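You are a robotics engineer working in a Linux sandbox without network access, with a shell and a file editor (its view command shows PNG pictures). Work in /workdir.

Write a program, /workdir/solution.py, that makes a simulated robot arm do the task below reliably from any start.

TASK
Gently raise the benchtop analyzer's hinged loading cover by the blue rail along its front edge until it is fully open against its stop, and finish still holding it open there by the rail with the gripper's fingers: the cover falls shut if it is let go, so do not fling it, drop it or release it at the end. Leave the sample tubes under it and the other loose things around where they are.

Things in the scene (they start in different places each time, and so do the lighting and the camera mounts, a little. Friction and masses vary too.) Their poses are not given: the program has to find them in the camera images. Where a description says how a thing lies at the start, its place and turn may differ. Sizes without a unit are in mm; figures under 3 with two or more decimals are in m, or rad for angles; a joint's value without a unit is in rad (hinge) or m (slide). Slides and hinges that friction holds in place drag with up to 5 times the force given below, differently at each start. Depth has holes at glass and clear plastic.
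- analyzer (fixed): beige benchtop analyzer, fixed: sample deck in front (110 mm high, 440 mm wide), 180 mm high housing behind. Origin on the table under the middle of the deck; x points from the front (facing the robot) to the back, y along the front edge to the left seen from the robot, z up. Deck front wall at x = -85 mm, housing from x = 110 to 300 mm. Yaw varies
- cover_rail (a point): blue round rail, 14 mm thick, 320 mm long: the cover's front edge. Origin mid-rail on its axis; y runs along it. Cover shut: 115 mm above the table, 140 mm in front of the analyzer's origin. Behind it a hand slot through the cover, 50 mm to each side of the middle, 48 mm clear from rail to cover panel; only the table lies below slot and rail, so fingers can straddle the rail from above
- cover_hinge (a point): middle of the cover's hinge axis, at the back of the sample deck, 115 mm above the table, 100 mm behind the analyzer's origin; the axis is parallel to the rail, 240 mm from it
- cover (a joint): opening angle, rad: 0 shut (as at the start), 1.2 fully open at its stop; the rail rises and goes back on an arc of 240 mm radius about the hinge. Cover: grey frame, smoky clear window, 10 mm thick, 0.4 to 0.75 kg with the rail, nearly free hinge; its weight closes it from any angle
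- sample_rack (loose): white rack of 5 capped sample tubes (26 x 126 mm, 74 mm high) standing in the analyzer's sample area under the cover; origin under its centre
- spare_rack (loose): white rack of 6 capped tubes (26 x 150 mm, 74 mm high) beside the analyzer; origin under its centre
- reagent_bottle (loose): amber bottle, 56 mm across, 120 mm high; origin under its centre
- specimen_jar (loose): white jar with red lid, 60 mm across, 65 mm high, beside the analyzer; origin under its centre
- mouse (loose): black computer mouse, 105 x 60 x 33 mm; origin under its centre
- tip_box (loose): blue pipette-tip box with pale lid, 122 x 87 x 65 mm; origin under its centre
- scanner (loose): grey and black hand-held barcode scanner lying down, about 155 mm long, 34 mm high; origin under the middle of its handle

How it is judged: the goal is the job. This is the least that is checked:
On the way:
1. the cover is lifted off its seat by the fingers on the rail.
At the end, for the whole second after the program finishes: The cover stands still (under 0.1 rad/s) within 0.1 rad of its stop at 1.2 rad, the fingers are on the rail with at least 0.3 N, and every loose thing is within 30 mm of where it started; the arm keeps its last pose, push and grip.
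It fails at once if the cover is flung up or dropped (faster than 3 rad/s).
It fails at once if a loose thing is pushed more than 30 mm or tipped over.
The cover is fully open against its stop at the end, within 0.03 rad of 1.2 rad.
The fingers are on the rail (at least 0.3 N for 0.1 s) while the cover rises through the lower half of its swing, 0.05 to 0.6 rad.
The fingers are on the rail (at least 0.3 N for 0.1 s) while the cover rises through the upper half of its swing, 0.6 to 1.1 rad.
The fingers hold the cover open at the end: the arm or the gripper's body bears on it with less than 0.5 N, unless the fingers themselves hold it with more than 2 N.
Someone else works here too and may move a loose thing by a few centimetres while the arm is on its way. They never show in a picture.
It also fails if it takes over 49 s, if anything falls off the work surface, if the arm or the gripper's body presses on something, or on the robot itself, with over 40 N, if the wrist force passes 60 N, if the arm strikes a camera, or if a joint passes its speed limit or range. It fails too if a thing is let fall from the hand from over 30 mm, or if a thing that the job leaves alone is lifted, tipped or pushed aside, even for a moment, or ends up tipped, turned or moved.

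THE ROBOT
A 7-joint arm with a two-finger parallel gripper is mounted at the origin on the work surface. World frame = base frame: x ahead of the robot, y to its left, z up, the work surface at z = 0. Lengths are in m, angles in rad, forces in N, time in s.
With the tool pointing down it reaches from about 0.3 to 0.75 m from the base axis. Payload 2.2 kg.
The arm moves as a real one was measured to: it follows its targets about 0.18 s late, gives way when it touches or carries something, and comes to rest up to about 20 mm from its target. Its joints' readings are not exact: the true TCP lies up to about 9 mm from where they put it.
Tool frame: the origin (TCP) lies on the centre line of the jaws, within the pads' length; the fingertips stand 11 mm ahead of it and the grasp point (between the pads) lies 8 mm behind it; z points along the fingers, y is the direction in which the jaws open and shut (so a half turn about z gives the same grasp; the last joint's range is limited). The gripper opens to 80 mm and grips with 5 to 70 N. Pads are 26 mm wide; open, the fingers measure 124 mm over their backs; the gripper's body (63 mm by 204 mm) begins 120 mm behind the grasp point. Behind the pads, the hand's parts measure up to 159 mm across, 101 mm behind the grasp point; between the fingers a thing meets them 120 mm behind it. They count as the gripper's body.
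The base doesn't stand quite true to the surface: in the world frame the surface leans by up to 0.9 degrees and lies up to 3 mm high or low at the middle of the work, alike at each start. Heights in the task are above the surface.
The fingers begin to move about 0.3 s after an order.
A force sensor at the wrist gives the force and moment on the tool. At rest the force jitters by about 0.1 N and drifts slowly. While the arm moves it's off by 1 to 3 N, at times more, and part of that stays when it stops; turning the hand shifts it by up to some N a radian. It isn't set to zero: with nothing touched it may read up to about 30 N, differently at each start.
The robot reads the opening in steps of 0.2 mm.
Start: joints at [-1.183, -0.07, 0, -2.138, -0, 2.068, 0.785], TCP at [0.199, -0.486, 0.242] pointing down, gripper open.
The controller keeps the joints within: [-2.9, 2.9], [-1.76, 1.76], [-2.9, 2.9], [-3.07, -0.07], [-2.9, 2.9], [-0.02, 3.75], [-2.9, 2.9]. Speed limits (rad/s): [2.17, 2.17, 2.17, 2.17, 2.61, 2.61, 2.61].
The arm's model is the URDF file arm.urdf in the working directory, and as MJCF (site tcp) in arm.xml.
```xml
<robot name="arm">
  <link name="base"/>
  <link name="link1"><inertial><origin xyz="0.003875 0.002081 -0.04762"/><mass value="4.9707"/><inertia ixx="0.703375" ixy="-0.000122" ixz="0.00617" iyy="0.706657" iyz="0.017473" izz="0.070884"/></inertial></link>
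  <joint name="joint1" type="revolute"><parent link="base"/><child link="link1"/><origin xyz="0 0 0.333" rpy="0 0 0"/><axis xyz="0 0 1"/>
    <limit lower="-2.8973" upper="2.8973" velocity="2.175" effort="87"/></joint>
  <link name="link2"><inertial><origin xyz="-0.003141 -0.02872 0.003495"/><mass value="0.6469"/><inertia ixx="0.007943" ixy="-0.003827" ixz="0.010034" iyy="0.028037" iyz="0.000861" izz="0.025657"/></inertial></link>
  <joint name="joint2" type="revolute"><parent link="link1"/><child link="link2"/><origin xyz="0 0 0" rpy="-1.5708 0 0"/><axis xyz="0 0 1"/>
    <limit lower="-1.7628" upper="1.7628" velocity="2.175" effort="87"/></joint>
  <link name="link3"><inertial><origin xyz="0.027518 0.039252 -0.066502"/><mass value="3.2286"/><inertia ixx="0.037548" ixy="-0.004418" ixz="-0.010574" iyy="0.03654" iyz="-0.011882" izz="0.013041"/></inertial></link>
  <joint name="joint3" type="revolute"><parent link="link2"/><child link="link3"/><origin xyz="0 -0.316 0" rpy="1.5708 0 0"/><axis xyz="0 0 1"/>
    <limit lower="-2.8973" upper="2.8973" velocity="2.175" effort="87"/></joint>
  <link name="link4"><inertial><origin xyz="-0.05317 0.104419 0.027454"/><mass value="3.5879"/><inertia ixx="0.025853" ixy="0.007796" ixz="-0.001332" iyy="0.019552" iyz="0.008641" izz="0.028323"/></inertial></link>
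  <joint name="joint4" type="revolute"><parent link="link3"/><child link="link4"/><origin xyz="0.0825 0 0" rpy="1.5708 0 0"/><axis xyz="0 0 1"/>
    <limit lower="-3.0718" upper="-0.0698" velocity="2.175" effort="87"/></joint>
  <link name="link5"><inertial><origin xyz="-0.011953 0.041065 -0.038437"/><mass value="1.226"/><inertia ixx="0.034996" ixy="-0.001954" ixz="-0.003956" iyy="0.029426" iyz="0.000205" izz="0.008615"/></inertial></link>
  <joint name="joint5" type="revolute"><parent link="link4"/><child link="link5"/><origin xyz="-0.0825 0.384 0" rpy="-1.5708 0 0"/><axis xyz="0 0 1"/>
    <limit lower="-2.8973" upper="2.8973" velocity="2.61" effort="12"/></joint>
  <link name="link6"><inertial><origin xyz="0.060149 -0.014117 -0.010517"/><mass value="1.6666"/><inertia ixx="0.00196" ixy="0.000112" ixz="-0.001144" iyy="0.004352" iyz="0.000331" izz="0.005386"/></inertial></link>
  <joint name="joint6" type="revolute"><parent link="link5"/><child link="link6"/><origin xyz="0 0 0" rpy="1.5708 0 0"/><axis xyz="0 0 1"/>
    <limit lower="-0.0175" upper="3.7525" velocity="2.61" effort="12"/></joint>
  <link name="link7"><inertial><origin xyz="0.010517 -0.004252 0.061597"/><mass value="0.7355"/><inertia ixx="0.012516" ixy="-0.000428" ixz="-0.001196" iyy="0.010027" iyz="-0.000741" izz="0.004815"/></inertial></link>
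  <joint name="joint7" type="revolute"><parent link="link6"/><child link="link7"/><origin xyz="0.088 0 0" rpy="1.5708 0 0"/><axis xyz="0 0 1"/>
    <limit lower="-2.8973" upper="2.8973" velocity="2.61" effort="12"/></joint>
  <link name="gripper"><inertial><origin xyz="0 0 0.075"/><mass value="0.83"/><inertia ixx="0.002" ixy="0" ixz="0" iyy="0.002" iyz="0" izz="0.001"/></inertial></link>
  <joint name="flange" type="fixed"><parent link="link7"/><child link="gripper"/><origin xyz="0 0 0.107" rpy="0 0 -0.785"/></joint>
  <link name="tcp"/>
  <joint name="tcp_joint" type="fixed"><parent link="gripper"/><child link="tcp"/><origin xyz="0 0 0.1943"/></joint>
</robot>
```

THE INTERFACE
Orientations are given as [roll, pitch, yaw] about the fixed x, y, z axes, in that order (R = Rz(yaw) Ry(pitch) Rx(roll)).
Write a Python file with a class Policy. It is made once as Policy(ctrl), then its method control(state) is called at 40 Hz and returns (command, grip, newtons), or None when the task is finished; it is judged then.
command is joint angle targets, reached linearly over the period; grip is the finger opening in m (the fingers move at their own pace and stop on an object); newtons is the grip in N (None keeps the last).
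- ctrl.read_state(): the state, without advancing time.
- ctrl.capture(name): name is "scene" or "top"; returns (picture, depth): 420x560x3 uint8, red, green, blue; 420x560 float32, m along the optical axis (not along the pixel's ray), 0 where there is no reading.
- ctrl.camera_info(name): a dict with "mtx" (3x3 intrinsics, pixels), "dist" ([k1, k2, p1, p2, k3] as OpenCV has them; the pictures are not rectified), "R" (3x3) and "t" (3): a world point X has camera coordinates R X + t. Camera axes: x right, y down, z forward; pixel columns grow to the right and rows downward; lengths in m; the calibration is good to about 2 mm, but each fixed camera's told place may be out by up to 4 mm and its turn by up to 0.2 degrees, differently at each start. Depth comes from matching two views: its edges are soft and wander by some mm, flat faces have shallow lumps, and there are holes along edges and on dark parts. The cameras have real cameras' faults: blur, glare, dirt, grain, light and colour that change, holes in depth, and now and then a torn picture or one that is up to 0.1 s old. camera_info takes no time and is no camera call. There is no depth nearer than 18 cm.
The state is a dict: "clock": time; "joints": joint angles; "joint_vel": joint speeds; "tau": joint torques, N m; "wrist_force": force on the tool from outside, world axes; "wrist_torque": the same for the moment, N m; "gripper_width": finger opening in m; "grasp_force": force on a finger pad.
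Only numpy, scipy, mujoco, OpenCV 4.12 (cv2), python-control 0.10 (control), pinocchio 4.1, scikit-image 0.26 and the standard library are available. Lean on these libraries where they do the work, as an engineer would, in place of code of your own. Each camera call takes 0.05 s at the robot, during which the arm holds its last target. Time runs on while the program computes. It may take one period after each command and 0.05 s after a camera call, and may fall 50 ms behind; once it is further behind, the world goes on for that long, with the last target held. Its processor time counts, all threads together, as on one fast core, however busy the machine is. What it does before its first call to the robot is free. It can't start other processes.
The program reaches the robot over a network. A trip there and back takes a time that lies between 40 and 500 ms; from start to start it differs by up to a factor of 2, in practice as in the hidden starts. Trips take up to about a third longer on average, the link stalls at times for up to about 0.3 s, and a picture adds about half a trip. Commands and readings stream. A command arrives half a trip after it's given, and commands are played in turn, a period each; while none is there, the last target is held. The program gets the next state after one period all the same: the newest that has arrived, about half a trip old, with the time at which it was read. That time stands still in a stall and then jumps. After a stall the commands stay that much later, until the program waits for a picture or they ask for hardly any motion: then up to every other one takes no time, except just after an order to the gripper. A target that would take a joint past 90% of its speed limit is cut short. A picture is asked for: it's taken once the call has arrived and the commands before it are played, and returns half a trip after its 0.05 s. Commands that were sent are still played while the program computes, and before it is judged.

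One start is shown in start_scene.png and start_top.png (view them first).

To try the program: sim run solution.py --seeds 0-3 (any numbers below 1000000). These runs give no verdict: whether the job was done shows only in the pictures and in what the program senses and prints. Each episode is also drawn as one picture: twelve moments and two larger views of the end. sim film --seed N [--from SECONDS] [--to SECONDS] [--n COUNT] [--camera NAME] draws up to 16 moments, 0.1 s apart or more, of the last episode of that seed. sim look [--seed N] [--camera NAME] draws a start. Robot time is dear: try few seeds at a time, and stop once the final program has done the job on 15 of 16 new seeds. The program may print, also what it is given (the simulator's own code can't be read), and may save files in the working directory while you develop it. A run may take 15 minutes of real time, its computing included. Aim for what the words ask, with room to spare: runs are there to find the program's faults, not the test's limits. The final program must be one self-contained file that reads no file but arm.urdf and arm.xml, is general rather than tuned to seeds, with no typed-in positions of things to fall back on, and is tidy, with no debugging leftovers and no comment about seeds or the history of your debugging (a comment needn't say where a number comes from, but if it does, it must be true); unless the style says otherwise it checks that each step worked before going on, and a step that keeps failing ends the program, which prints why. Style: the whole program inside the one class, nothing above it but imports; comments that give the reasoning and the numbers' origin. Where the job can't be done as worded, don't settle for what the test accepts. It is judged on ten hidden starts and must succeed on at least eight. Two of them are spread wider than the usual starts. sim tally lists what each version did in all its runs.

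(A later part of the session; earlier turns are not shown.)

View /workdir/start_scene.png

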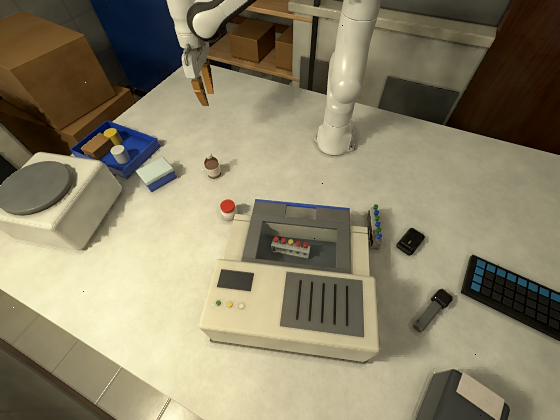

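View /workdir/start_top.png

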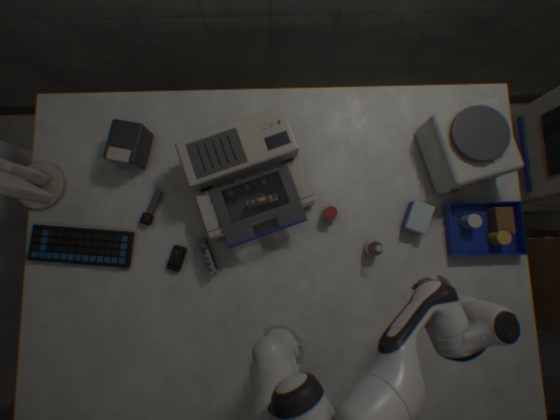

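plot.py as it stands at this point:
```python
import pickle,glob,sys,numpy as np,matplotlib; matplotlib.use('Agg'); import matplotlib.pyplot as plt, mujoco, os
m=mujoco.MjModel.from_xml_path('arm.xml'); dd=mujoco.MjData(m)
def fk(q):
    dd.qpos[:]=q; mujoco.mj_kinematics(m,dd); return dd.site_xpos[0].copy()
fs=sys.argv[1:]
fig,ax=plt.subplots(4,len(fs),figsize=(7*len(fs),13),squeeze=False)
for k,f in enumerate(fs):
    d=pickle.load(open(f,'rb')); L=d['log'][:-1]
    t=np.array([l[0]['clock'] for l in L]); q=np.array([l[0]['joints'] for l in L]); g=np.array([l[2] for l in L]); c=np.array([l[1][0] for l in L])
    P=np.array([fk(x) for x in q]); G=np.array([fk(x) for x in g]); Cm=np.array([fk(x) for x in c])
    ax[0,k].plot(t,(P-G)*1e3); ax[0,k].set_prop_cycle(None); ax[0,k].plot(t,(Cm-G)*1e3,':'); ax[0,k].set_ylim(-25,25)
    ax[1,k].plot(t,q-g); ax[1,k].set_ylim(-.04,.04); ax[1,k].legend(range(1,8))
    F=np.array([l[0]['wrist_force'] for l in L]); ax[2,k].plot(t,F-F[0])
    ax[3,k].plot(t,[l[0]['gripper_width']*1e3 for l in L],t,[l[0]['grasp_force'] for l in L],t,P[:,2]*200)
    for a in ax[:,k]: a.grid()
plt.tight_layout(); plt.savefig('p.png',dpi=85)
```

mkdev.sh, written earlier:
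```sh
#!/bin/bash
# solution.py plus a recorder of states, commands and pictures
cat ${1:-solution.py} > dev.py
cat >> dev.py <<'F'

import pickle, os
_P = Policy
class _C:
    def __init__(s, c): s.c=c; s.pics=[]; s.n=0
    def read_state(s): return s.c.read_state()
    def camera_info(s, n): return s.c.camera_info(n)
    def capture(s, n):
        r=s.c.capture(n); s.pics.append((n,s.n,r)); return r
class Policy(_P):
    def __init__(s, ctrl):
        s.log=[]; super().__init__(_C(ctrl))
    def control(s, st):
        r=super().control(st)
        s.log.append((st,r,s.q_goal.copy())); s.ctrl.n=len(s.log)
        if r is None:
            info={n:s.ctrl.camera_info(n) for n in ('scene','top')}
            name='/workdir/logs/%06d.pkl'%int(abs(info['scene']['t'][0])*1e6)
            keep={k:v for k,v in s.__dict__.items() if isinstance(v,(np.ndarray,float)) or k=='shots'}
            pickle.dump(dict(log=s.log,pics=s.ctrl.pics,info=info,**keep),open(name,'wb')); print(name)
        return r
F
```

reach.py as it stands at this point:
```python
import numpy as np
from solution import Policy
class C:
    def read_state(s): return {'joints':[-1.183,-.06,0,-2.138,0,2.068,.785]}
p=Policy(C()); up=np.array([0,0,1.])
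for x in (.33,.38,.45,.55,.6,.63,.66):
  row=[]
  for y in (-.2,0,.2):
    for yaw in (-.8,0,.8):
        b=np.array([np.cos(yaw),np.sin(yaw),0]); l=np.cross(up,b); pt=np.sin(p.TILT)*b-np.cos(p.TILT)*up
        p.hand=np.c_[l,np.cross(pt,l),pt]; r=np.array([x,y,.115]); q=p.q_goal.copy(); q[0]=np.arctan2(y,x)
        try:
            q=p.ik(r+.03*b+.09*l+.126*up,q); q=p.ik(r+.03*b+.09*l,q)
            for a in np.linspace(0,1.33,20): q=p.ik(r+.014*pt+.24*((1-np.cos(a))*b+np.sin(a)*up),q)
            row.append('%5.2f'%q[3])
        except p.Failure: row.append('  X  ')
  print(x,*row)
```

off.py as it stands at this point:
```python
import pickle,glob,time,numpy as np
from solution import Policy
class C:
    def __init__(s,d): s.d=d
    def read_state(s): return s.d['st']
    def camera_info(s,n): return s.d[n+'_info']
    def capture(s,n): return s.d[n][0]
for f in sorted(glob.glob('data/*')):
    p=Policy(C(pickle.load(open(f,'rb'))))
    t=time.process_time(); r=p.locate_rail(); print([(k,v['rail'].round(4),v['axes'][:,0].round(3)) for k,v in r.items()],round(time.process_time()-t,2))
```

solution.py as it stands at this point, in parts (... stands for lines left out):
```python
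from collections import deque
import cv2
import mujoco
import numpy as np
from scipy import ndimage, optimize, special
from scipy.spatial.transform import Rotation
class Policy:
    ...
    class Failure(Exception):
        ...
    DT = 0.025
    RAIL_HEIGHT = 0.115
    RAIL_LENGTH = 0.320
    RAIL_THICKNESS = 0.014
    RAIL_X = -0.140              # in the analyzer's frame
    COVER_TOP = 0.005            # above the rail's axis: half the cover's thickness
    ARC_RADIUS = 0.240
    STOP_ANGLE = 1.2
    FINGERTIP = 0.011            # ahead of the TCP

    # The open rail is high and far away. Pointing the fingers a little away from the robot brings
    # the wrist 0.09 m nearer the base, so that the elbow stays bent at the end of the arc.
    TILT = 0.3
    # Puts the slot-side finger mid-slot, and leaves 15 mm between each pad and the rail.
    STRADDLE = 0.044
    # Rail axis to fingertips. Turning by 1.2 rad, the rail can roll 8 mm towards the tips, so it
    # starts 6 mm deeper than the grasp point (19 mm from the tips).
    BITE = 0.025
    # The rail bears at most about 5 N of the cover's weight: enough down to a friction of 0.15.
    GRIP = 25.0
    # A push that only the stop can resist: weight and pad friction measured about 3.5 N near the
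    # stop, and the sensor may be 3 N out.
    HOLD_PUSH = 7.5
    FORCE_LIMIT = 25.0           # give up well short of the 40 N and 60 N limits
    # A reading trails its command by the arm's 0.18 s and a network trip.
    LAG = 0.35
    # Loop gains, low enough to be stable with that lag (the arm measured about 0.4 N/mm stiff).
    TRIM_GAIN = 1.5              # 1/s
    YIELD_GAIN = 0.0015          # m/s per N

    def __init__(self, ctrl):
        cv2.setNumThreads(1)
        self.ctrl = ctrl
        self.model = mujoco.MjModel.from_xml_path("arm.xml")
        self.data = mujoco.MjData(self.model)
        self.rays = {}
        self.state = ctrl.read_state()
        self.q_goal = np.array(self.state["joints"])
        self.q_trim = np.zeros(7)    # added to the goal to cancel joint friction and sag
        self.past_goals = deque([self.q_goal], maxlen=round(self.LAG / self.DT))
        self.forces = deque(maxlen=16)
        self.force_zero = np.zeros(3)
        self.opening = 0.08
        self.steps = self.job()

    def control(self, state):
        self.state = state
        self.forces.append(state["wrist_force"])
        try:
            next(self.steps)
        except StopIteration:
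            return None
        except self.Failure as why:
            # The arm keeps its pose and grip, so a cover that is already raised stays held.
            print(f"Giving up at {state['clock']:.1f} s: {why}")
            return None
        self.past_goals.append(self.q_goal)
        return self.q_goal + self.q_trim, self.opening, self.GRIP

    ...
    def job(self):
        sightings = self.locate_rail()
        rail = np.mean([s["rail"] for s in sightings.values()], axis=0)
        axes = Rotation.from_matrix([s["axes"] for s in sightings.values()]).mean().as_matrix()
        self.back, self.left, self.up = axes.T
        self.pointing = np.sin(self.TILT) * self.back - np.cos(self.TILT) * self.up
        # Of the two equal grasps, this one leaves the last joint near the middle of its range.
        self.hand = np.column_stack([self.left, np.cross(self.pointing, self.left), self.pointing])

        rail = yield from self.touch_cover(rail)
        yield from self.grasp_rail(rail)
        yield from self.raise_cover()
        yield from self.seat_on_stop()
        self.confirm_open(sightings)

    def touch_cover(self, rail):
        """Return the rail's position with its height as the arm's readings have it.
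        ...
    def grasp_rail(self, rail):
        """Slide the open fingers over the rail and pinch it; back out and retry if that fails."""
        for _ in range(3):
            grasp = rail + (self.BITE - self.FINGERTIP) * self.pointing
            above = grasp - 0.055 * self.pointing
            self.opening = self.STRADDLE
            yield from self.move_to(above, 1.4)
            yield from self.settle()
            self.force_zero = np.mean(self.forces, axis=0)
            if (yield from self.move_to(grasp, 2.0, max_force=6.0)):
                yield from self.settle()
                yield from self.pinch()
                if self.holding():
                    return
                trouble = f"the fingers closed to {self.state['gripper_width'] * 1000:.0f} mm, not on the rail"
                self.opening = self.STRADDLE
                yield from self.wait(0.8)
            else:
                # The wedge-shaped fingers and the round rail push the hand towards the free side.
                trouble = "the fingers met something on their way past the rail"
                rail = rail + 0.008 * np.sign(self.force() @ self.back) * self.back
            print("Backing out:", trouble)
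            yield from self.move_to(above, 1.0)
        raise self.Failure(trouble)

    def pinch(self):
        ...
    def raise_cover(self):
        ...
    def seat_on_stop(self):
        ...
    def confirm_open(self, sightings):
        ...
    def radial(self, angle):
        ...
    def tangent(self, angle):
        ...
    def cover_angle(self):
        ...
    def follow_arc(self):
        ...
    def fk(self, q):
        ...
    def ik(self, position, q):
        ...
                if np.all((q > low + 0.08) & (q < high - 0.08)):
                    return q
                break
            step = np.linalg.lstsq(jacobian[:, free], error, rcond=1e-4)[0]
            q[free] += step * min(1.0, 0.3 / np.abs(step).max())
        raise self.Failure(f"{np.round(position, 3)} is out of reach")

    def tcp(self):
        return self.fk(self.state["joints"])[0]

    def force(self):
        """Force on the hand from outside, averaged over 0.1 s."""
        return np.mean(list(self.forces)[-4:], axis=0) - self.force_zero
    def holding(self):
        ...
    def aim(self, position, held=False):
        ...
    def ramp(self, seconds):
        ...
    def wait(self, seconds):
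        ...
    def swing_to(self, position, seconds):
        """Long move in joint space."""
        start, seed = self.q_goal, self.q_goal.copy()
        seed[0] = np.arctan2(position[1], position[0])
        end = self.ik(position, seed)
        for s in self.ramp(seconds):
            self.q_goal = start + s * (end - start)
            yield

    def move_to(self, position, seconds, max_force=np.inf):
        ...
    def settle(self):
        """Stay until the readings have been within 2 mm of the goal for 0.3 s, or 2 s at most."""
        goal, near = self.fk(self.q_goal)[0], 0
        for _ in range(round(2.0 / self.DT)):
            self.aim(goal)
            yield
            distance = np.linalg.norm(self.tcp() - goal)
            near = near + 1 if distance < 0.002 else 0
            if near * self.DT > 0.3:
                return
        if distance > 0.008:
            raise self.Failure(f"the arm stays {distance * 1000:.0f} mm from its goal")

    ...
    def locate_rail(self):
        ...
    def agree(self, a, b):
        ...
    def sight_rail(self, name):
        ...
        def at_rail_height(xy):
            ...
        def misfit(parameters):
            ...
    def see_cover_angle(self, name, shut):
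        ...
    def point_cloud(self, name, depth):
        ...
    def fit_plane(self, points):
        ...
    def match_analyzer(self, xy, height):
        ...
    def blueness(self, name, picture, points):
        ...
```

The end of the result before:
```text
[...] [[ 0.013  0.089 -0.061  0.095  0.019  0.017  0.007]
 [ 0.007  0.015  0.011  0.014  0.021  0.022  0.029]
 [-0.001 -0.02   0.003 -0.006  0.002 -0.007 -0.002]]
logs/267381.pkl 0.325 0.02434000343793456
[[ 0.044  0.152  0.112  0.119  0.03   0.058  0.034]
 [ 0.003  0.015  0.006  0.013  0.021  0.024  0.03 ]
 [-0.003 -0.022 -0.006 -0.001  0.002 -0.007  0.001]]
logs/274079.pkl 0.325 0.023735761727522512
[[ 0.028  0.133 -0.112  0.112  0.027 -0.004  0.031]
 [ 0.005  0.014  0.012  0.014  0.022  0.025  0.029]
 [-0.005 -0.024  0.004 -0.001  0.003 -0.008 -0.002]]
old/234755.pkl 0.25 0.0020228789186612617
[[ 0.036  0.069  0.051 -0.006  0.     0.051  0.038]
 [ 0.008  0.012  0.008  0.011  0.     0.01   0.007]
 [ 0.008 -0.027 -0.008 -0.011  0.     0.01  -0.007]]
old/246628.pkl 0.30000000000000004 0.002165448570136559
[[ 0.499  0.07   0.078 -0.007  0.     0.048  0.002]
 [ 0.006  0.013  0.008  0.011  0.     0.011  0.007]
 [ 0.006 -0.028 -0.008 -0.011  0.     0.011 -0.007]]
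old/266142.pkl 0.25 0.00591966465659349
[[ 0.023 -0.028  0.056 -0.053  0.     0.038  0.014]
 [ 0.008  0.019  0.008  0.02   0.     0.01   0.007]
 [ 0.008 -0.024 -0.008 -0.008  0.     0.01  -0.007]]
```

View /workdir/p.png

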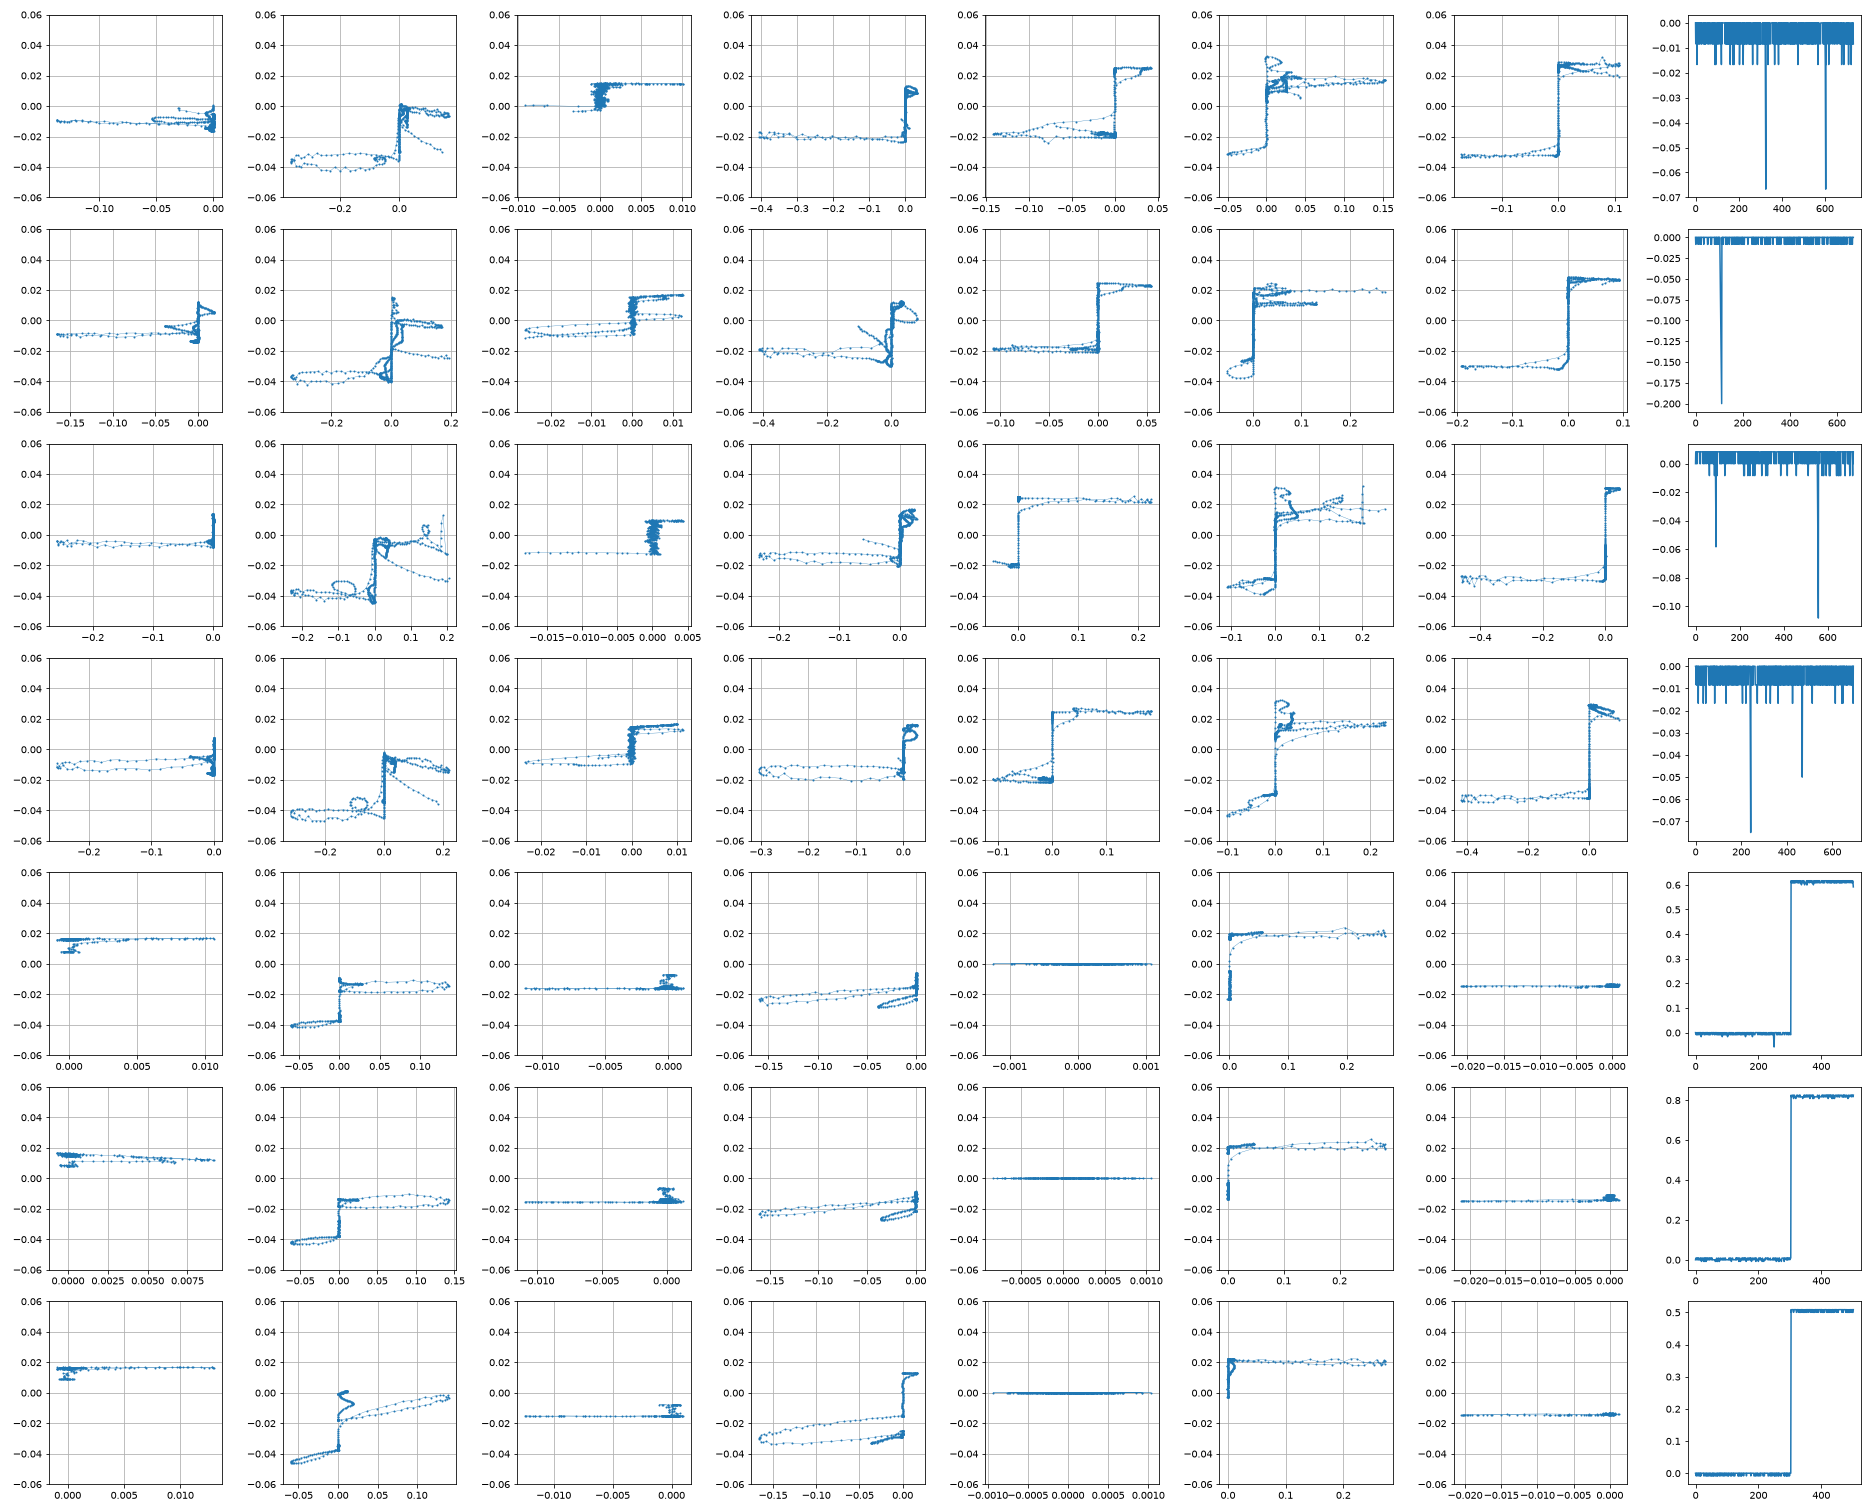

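```bash
cd /workdir; python - <<'E'
s=open('solution.py').read()
def rep(a,b):
    global s
    assert s.count(a)==1,a
    s=s.replace(a,b)
rep('''    # The open rail is high and far away. Pointing the fingers a little away from the robot brings
    # the wrist 0.09 m nearer the base, so that the elbow stays bent at the end of the arc.
    TILT = 0.3
''','')
rep('''    # A reading trails its command by the arm's 0.18 s and a network trip.
    LAG = 0.35
    # Loop gains, low enough to be stable with that lag (the arm measured about 0.4 N/mm stiff).
    TRIM_GAIN = 1.5              # 1/s
''','''
    # Fitted to recorded free moves: a joint trails its target by FRICTION in its direction of
    # travel, and sits SAG off it.
    FRICTION = np.array([0.008, 0.015, 0.010, 0.014, 0.021, 0.023, 0.029])
    SAG = np.array([0.0, 0.021, 0.0, 0.004, -0.002, 0.007, 0.002])
    # A reading trails its command by the arm's 0.18 s, a network trip and up to 0.3 s of stall.
    MAX_LAG = 0.9
    # Loop gains, low enough to be stable with that lag (the arm measured about 0.4 N/mm stiff).
    TRIM_GAIN = 0.7              # 1/s
''')
rep('''        self.q_trim = np.zeros(7)    # added to the goal to cancel joint friction and sag
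        self.past_goals = deque([self.q_goal], maxlen=round(self.LAG / self.DT))
''','''        self.travel = np.zeros(7)    # each joint's last direction of travel, -1 to 1
        self.q_trim = np.zeros(7)    # integrates the error that FRICTION and SAG leave
        self.past_goals = deque([self.q_goal], maxlen=round(self.MAX_LAG / self.DT))
''')
rep('''        return self.q_goal + self.q_trim, self.opening, self.GRIP''','''        return self.q_goal + self.travel * self.FRICTION - self.SAG + self.q_trim, self.opening, self.GRIP''')
rep('''        self.pointing = np.sin(self.TILT) * self.back - np.cos(self.TILT) * self.up
''','''        # The open rail is high and far out. Pointing the fingers away from the robot brings the
        # wrist back by 0.3 m per rad and keeps the elbow bent; close in, it would fold it too far.
        opened = rail + self.ARC_RADIUS * (self.back + self.radial(self.STOP_ANGLE))
        tilt = np.interp(np.hypot(*opened[:2]), [0.52, 0.76], [0.0, 0.4])
        self.pointing = np.sin(tilt) * self.back - np.cos(tilt) * self.up
''')
rep('''
        rail = yield from self.touch_cover(rail)
''','''        self.ik_afar(opened)     # don't start on a cover that can't be opened all the way

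        rail = yield from self.touch_cover(rail)
''')
rep('''    def tcp(self):''','''    def ik_afar(self, position):
        """As ik, for a place to which the base first has to turn."""
        return self.ik(position, np.r_[np.arctan2(position[1], position[0]), self.q_goal[1:]])

    def tcp(self):''')
a=s.index('    def aim('); b=s.index('    def ramp(')
s=s[:a]+'''    def set_goal(self, q):
        """Set the joint goal; the friction allowance changes sides within 0.004 rad of a reversal."""
        self.travel = np.clip(self.travel + (q - self.q_goal) / 0.002, -1, 1)
        self.q_goal = q

    def aim(self, position, held=False):
        """Set the TCP's goal, and integrate the joints' error.

        The lag varies, so the error is taken from the nearest recent goal: being late along the
        path is not an error. While the rail is held it dictates the TCP's position, so only the
        hand's orientation is corrected, and the friction allowance stays as it is, because
        switching it would jolt the force.
        """
        q = self.ik(position, self.q_goal)
        errors = np.array(self.past_goals) - self.state["joints"]
        error = errors[np.linalg.norm(errors, axis=1).argmin()]
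        if held:
            self.q_goal = q
            jacobian = self.fk(q)[2]
            error -= np.linalg.pinv(jacobian)[:, :3] @ jacobian[:3] @ error
        else:
            self.set_goal(q)
        # The bound is twice the widest friction band: a larger trim would be fighting an obstacle.
        self.q_trim = np.clip(self.q_trim + self.TRIM_GAIN * self.DT * error, -0.06, 0.06)

'''+s[b:]
rep('''        start, seed = self.q_goal, self.q_goal.copy()
        seed[0] = np.arctan2(position[1], position[0])
        end = self.ik(position, seed)
        for s in self.ramp(seconds):
            self.q_goal = start + s * (end - start)
''','''        start, end = self.q_goal, self.ik_afar(position)
        for s in self.ramp(seconds):
            self.set_goal(start + s * (end - start))
''')
rep('''within 2 mm of the goal for 0.3 s, or 2 s at most."""''','''within 3 mm of the goal for 0.4 s, or 2.5 s at most."""''')
rep('''        for _ in range(round(2.0 / self.DT)):
            self.aim(goal)''','''        for _ in range(round(2.5 / self.DT)):
            self.aim(goal)''')
rep("distance < 0.002","distance < 0.003"); rep("near * self.DT > 0.3","near * self.DT > 0.4")
rep("if distance > 0.008:","if distance > 0.010:")
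open('solution.py','w').write(s)
s=open('reach.py').read()
s=s.replace("pt=np.sin(p.TILT)*b-np.cos(p.TILT)*up","T=np.interp(np.hypot(*(np.array([x,y,0])+.153*b)[:2]),[.52,.76],[0,.4]); pt=np.sin(T)*b-np.cos(T)*up").replace("q=p.ik(r+.03*b+.09*l+","p.ik_afar(r+.153*b+.224*up); q=p.ik(r+.03*b+.09*l+")
open('reach.py','w').write(s)
E
python reach.py; ./mkdev.sh; rm logs/*; sim run dev.py --seeds 4,6,7 | grep -v drawn; python plot.py logs/*
```

View /workdir/p.png

```text
0.33 -1.84 -1.87 -2.15 -2.11 -2.00   X   -2.15 -1.87 -1.84
0.38 -1.77 -1.79 -2.00 -1.96 -1.85 -1.96 -2.00 -1.79 -1.77
0.45 -1.66 -1.66 -1.80 -1.79 -1.73 -1.79 -1.80 -1.66 -1.66
0.55 -1.45 -1.45 -1.52 -1.57 -1.53 -1.57 -1.52 -1.45 -1.45
0.6 -1.27 -1.25 -1.35 -1.42 -1.41 -1.42 -1.35 -1.25 -1.27
0.63 -1.06 -1.01 -1.22 -1.32 -1.24 -1.32 -1.22 -1.01 -1.06
0.66 -0.69   X   -1.03 -1.16 -1.00 -1.16 -1.03   X   -0.69
seed 4: ran (33.56 s, 1.06 s of it while the program computed)
  peaks (forces smoothed over 0.04 s; joint_speed as a share of its limit): {'wrist_N': 8.64, 'joint_speed': 0.43}
  printed:
    Cover felt +0.9 mm from where it was seen
    Stop felt at 1.209 rad, pushing with 8.7 N
    Holding the cover open; the cameras see it at [1.211 1.19 ] rad
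    /workdir/logs/240787.pkl
seed 6: ran (36.08 s, 1.23 s of it while the program computed)
  peaks (forces smoothed over 0.04 s; joint_speed as a share of its limit): {'wrist_N': 9.23, 'joint_speed': 0.43}
  printed:
    Cover felt -0.0 mm from where it was seen
    Stop felt at 1.209 rad, pushing with 9.1 N
    Holding the cover open; the cameras see it at [1.211 1.199] rad
    /workdir/logs/241608.pkl
seed 7: ran (36.68 s, 1.27 s of it while the program computed)
  peaks (forces smoothed over 0.04 s; joint_speed as a share of its limit): {'wrist_N': 8.82, 'joint_speed': 0.52}
  printed:
    Cover felt +0.2 mm from where it was seen
    Stop felt at 1.216 rad, pushing with 8.7 N
    Holding the cover open; the cameras see it at [1.215 1.196] rad
    /workdir/logs/246686.pkl
3 run
```

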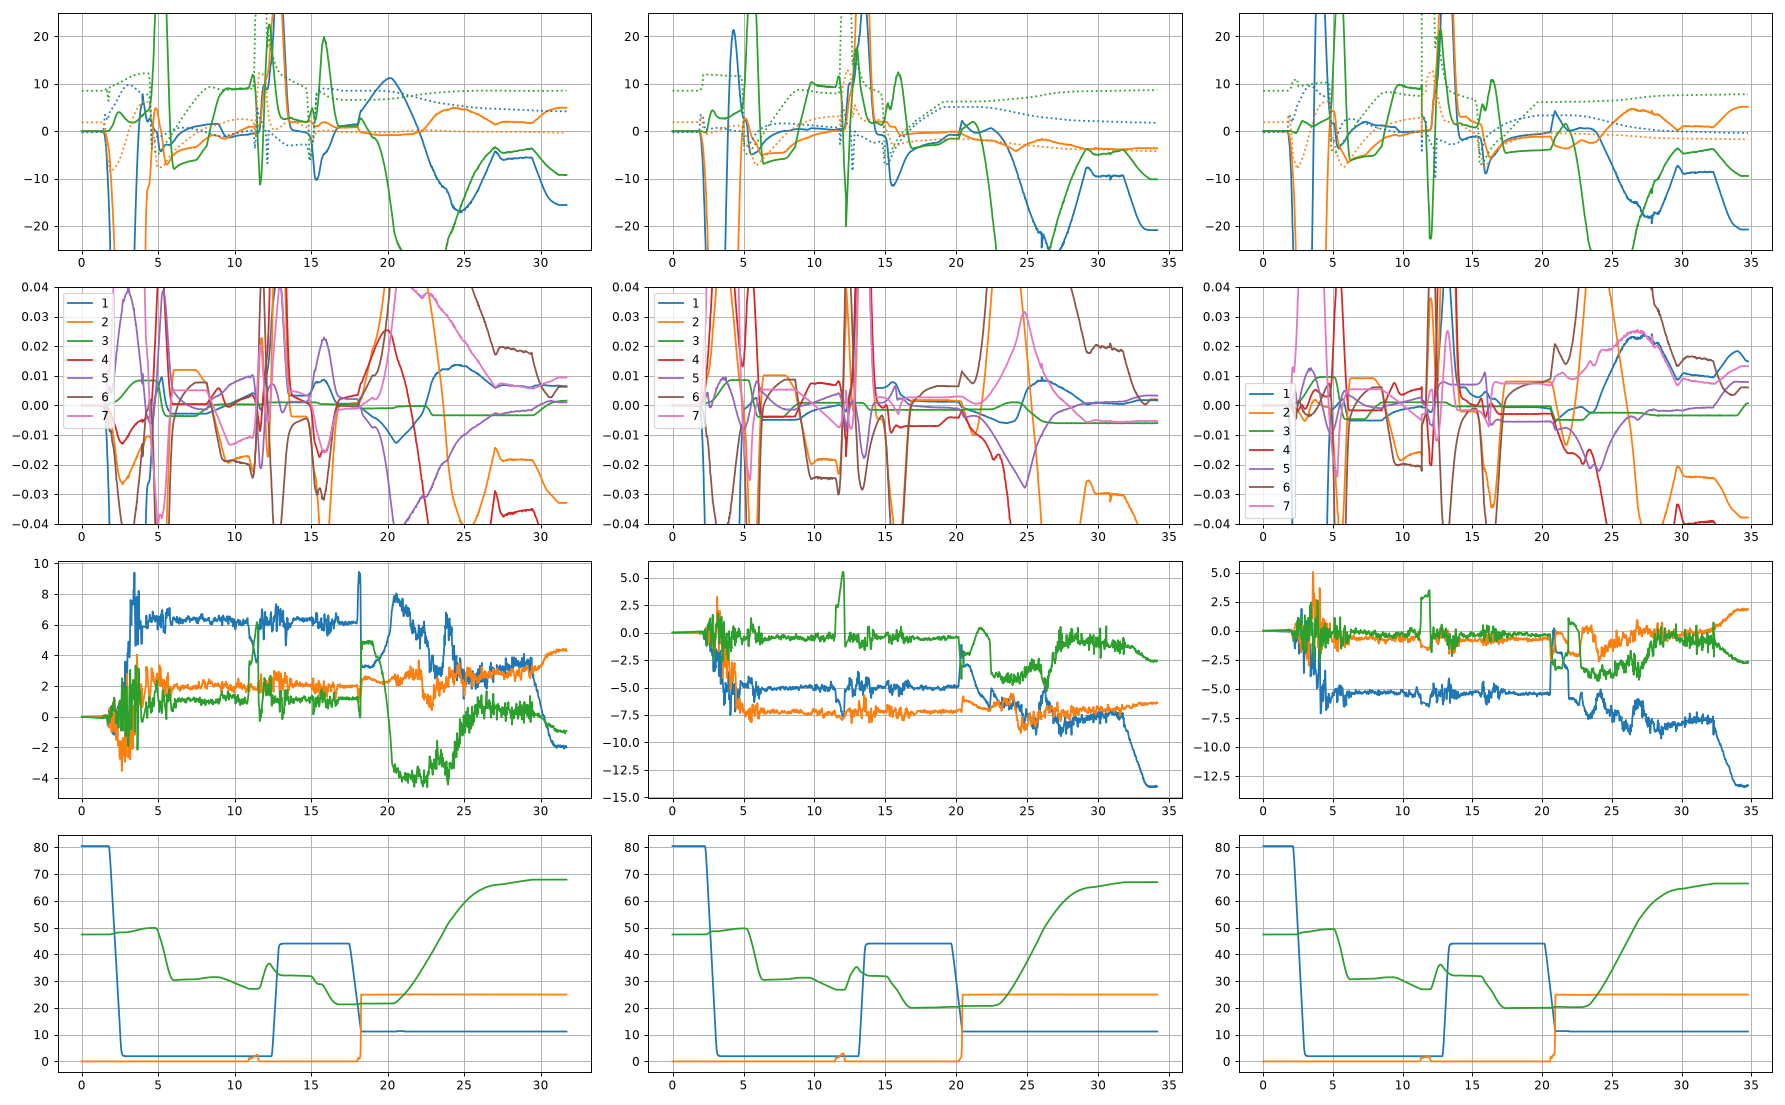

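```bash
cd /workdir; python - <<'E'
s=open('solution.py').read()
def rep(a,b):
    global s
    assert s.count(a)==1,a
    s=s.replace(a,b)
rep('''        return self.q_goal + self.travel * self.FRICTION - self.SAG + self.q_trim, self.opening, self.GRIP''',
'''        # Allow for only part of the friction: a joint that stops short is soon nudged on by the
        # trim, but one that overshoots has to be brought back across the whole band.
        allowance = 0.7 * self.travel * self.FRICTION - self.SAG
        return self.q_goal + allowance + self.q_trim, self.opening, self.GRIP''')
rep('''    # Fitted to recorded free moves: a joint trails its target by FRICTION in its direction of
    # travel, and sits SAG off it.''','''    # Read from recorded free moves: a joint trails its target by FRICTION in its direction of
    # travel, and sits SAG off it.''')
open('solution.py','w').write(s)
E
./mkdev.sh; rm logs/*; sim run dev.py --seeds 8-10 | grep -v drawn; python plot.py logs/*
```

View /workdir/p.png

```text
seed 8: ran (33.93 s, 1.06 s of it while the program computed)
  peaks (forces smoothed over 0.04 s; joint_speed as a share of its limit): {'wrist_N': 8.96, 'joint_speed': 0.45}
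  printed:
    Cover felt +0.9 mm from where it was seen
    Stop felt at 1.201 rad, pushing with 9.0 N
    Holding the cover open; the cameras see it at [1.209 1.192] rad
    /workdir/logs/260318.pkl
seed 9: ran (35.99 s, 1.05 s of it while the program computed)
  peaks (forces smoothed over 0.04 s; joint_speed as a share of its limit): {'wrist_N': 8.77, 'joint_speed': 0.43}
  printed:
    Cover felt -0.9 mm from where it was seen
    Stop felt at 1.206 rad, pushing with 8.9 N
    Holding the cover open; the cameras see it at [1.213 1.202] rad
    /workdir/logs/213494.pkl
seed 10: ran (35.65 s, 1.05 s of it while the program computed)
  peaks (forces smoothed over 0.04 s; joint_speed as a share of its limit): {'wrist_N': 8.86, 'joint_speed': 0.36}
  printed:
    Cover felt +2.4 mm from where it was seen
    Stop felt at 1.209 rad, pushing with 8.9 N
    Holding the cover open; the cameras see it at [1.206 1.199] rad
    /workdir/logs/279323.pkl
3 run
```

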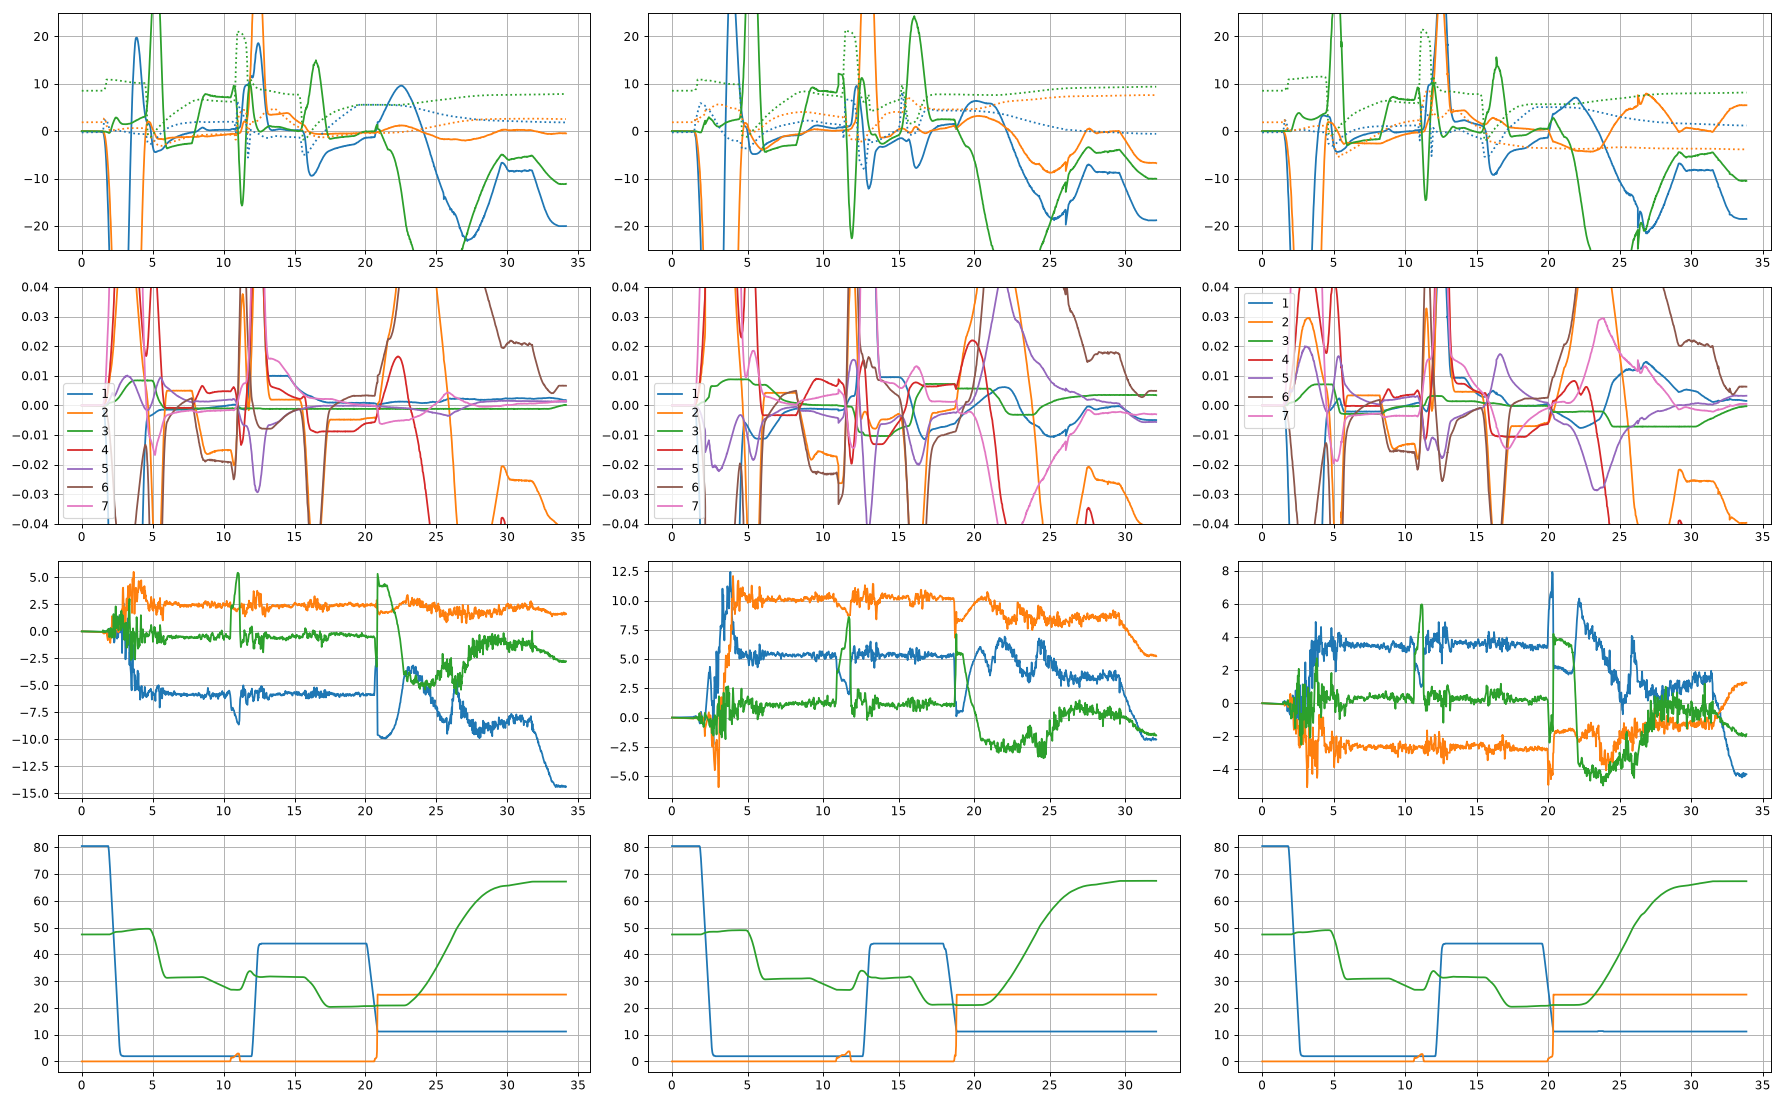

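```bash
cd /workdir; cat > v4.py <<'E'
import pickle,glob,cv2,numpy as np,sys
r=[]
for f in sorted(glob.glob('logs/*')):
    d=pickle.load(open(f,'rb')); I=d['info']['scene']; im=[p for p in d['pics'] if p[0]=='scene'][-1][2][0]
    X=d['pivot']+.24*(np.sin(1.2)*d['up']-np.cos(1.2)*d['back'])
    p=I['mtx']@(I['R']@X+I['t']); u,v=(p[:2]/p[2]).astype(int)
    r.append(cv2.resize(im[v-45:v+35,u-40:u+40,::-1],None,fx=6,fy=6,interpolation=cv2.INTER_CUBIC))
cv2.imwrite('v.png',np.hstack(r))
E
python v4.py; sed -i 's/distance < 0.003/distance < 0.004/; s/within 3 mm of the goal/within 4 mm of the goal/' solution.py; rm logs/*
for s in + -; do sed "s/yield from self.grasp_rail(rail)/yield from self.grasp_rail(rail $s 0.022 * self.back)/" solution.py > inj.py; ./mkdev.sh inj.py; sim run dev.py --seeds 8 | grep -v drawn; mv logs/260318.pkl logs/inj$s.pkl; done; python plot.py logs/*
```

View /workdir/v.png

View /workdir/p.png

```text
seed 8: ran (37.83 s, 1.01 s of it while the program computed)
  peaks (forces smoothed over 0.04 s; joint_speed as a share of its limit): {'wrist_N': 22.41, 'joint_speed': 0.45}
  printed:
    Cover felt +1.2 mm from where it was seen
    Backing out: the fingers met something on their way past the rail
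    Stop felt at 1.201 rad, pushing with 8.9 N
    Holding the cover open; the cameras see it at [1.209 1.193] rad
    /workdir/logs/260318.pkl
1 run
seed 8: ran (30.23 s, 0.75 s of it while the program computed)
  peaks (forces smoothed over 0.04 s; joint_speed as a share of its limit): {'wrist_N': 17.11, 'joint_speed': 0.47}
  printed:
    Cover felt +0.9 mm from where it was seen
    Backing out: the fingers met something on their way past the rail
    Backing out: the fingers met something on their way past the rail
    Backing out: the fingers closed to 0 mm, not on the rail
    Giving up at 28.8 s: the fingers closed to 0 mm, not on the rail
    /workdir/logs/260318.pkl
1 run
```

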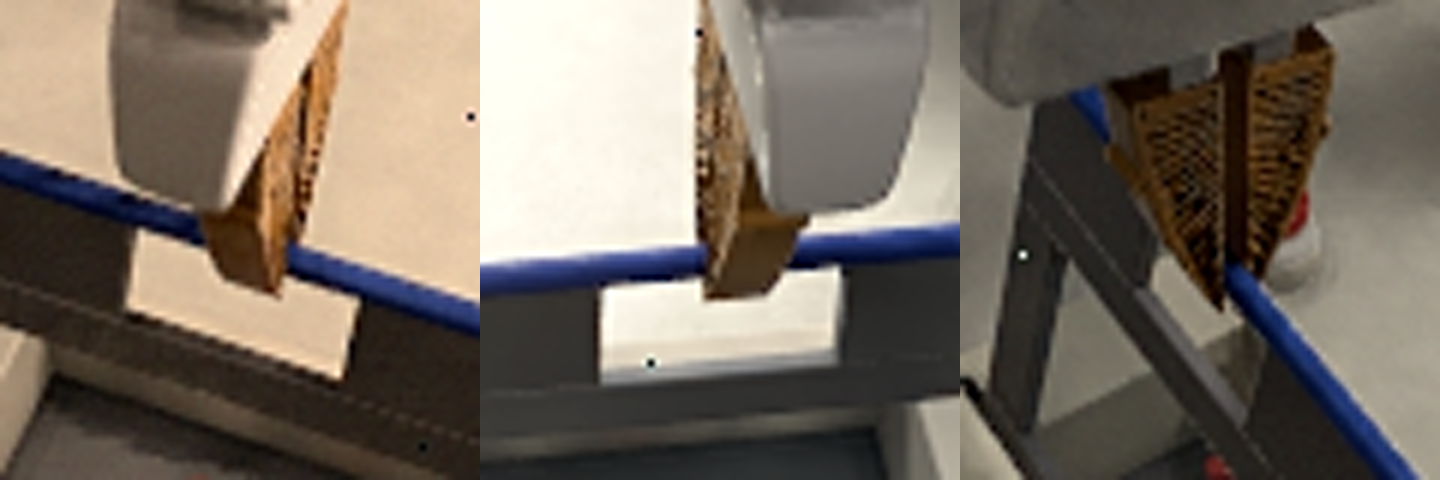

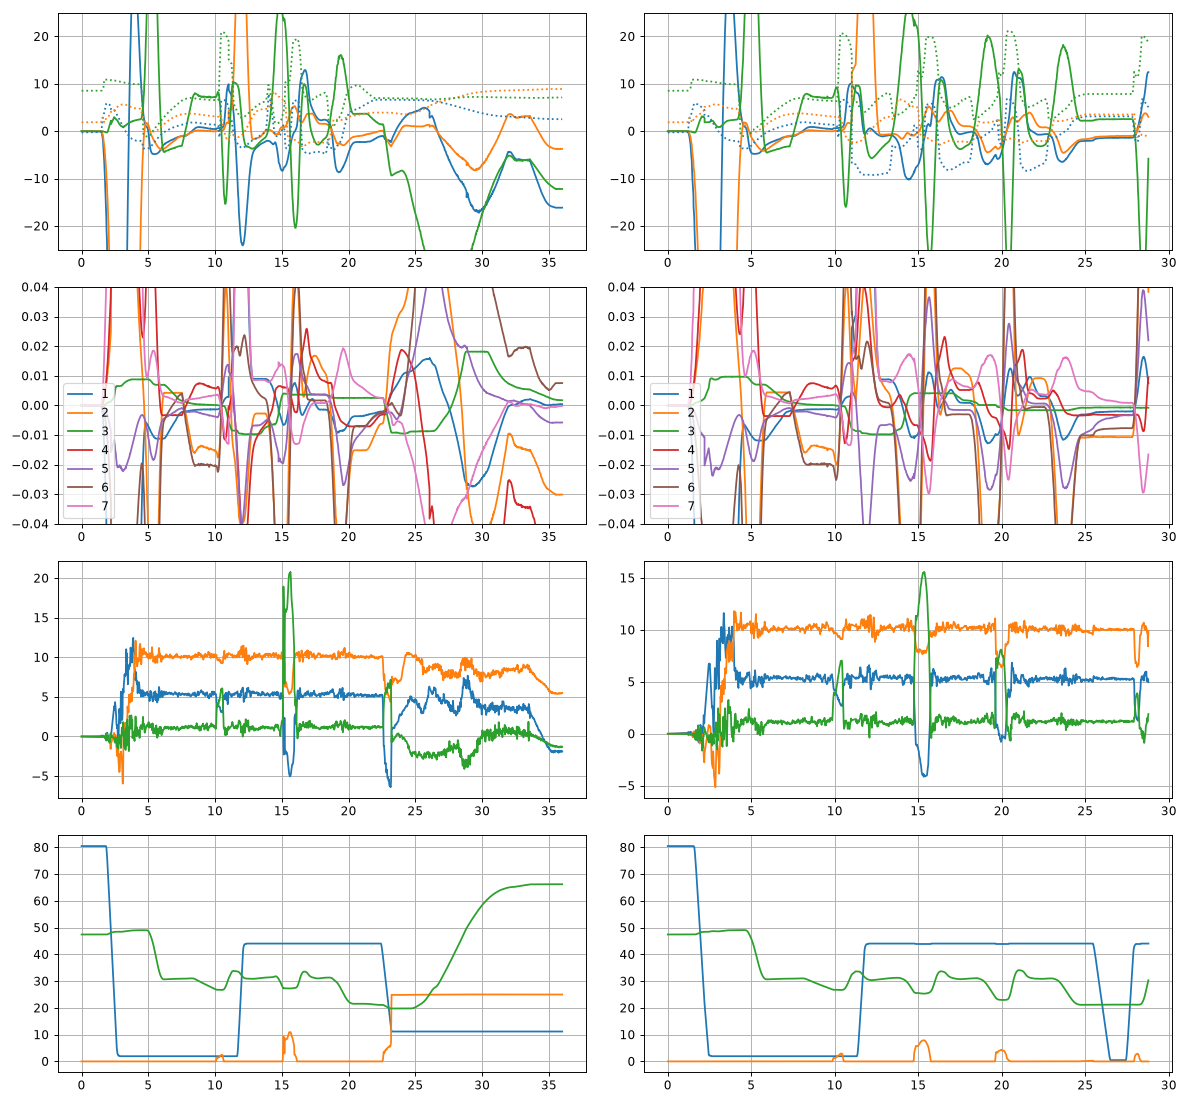

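```bash
cd /workdir; python - <<'E'
s=open('solution.py').read()
def rep(a,b):
    global s
    assert s.count(a)==1,a
    s=s.replace(a,b)
rep('''        for _ in range(3):
            grasp = rail + (self.BITE''','''        # A finger can only catch if the hand is over 15 mm off across the rail. The contact force
        # doesn't tell to which side, so try both.
        for shift in (0.0, -0.012, 0.012):
            grasp = rail + shift * self.back + (self.BITE''')
rep('''                # The wedge-shaped fingers and the round rail push the hand towards the free side.
''','')
rep('''                rail = rail + 0.008 * np.sign(self.force() @ self.back) * self.back
''','')
rep("move_to(grasp, 2.0, max","move_to(grasp, 2.6, max")
rep('''        self.opening = 0.08
''','''        self.opening = 0.08
        # Set as the job goes: the analyzer's axes, the hand's orientation, the arc being followed.
        self.back = self.left = self.up = self.pointing = self.hand = None
        self.pivot = self.give = self.lead_angle = None
''')
open('solution.py','w').write(s)
E
sed "s/yield from self.grasp_rail(rail)/yield from self.grasp_rail(rail - 0.022 * self.back)/" solution.py > inj.py; sim run inj.py --seeds 8 | grep -v drawn
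sed 's/^        if match < 0.45:.*/        print("match %.2f"%match)\n&/' solution.py > s2.py; sed 's/from solution/from s2/' off.py > off2.py; python off2.py | grep match | xargs
```

```text
seed 8: ran (43.48 s, 0.75 s of it while the program computed)
  peaks (forces smoothed over 0.04 s; joint_speed as a share of its limit): {'wrist_N': 14.08, 'joint_speed': 0.47}
  printed:
    Cover felt +0.9 mm from where it was seen
    Backing out: the fingers met something on their way past the rail
    Backing out: the fingers met something on their way past the rail
    Stop felt at 1.200 rad, pushing with 8.9 N
    Holding the cover open; the cameras see it at [1.209 1.192] rad
1 run
match 0.78 match 0.74 match 0.79 match 0.74 match 0.79 match 0.75 match 0.79 match 0.72 match 0.81 match 0.73 match 0.81 match 0.74
```

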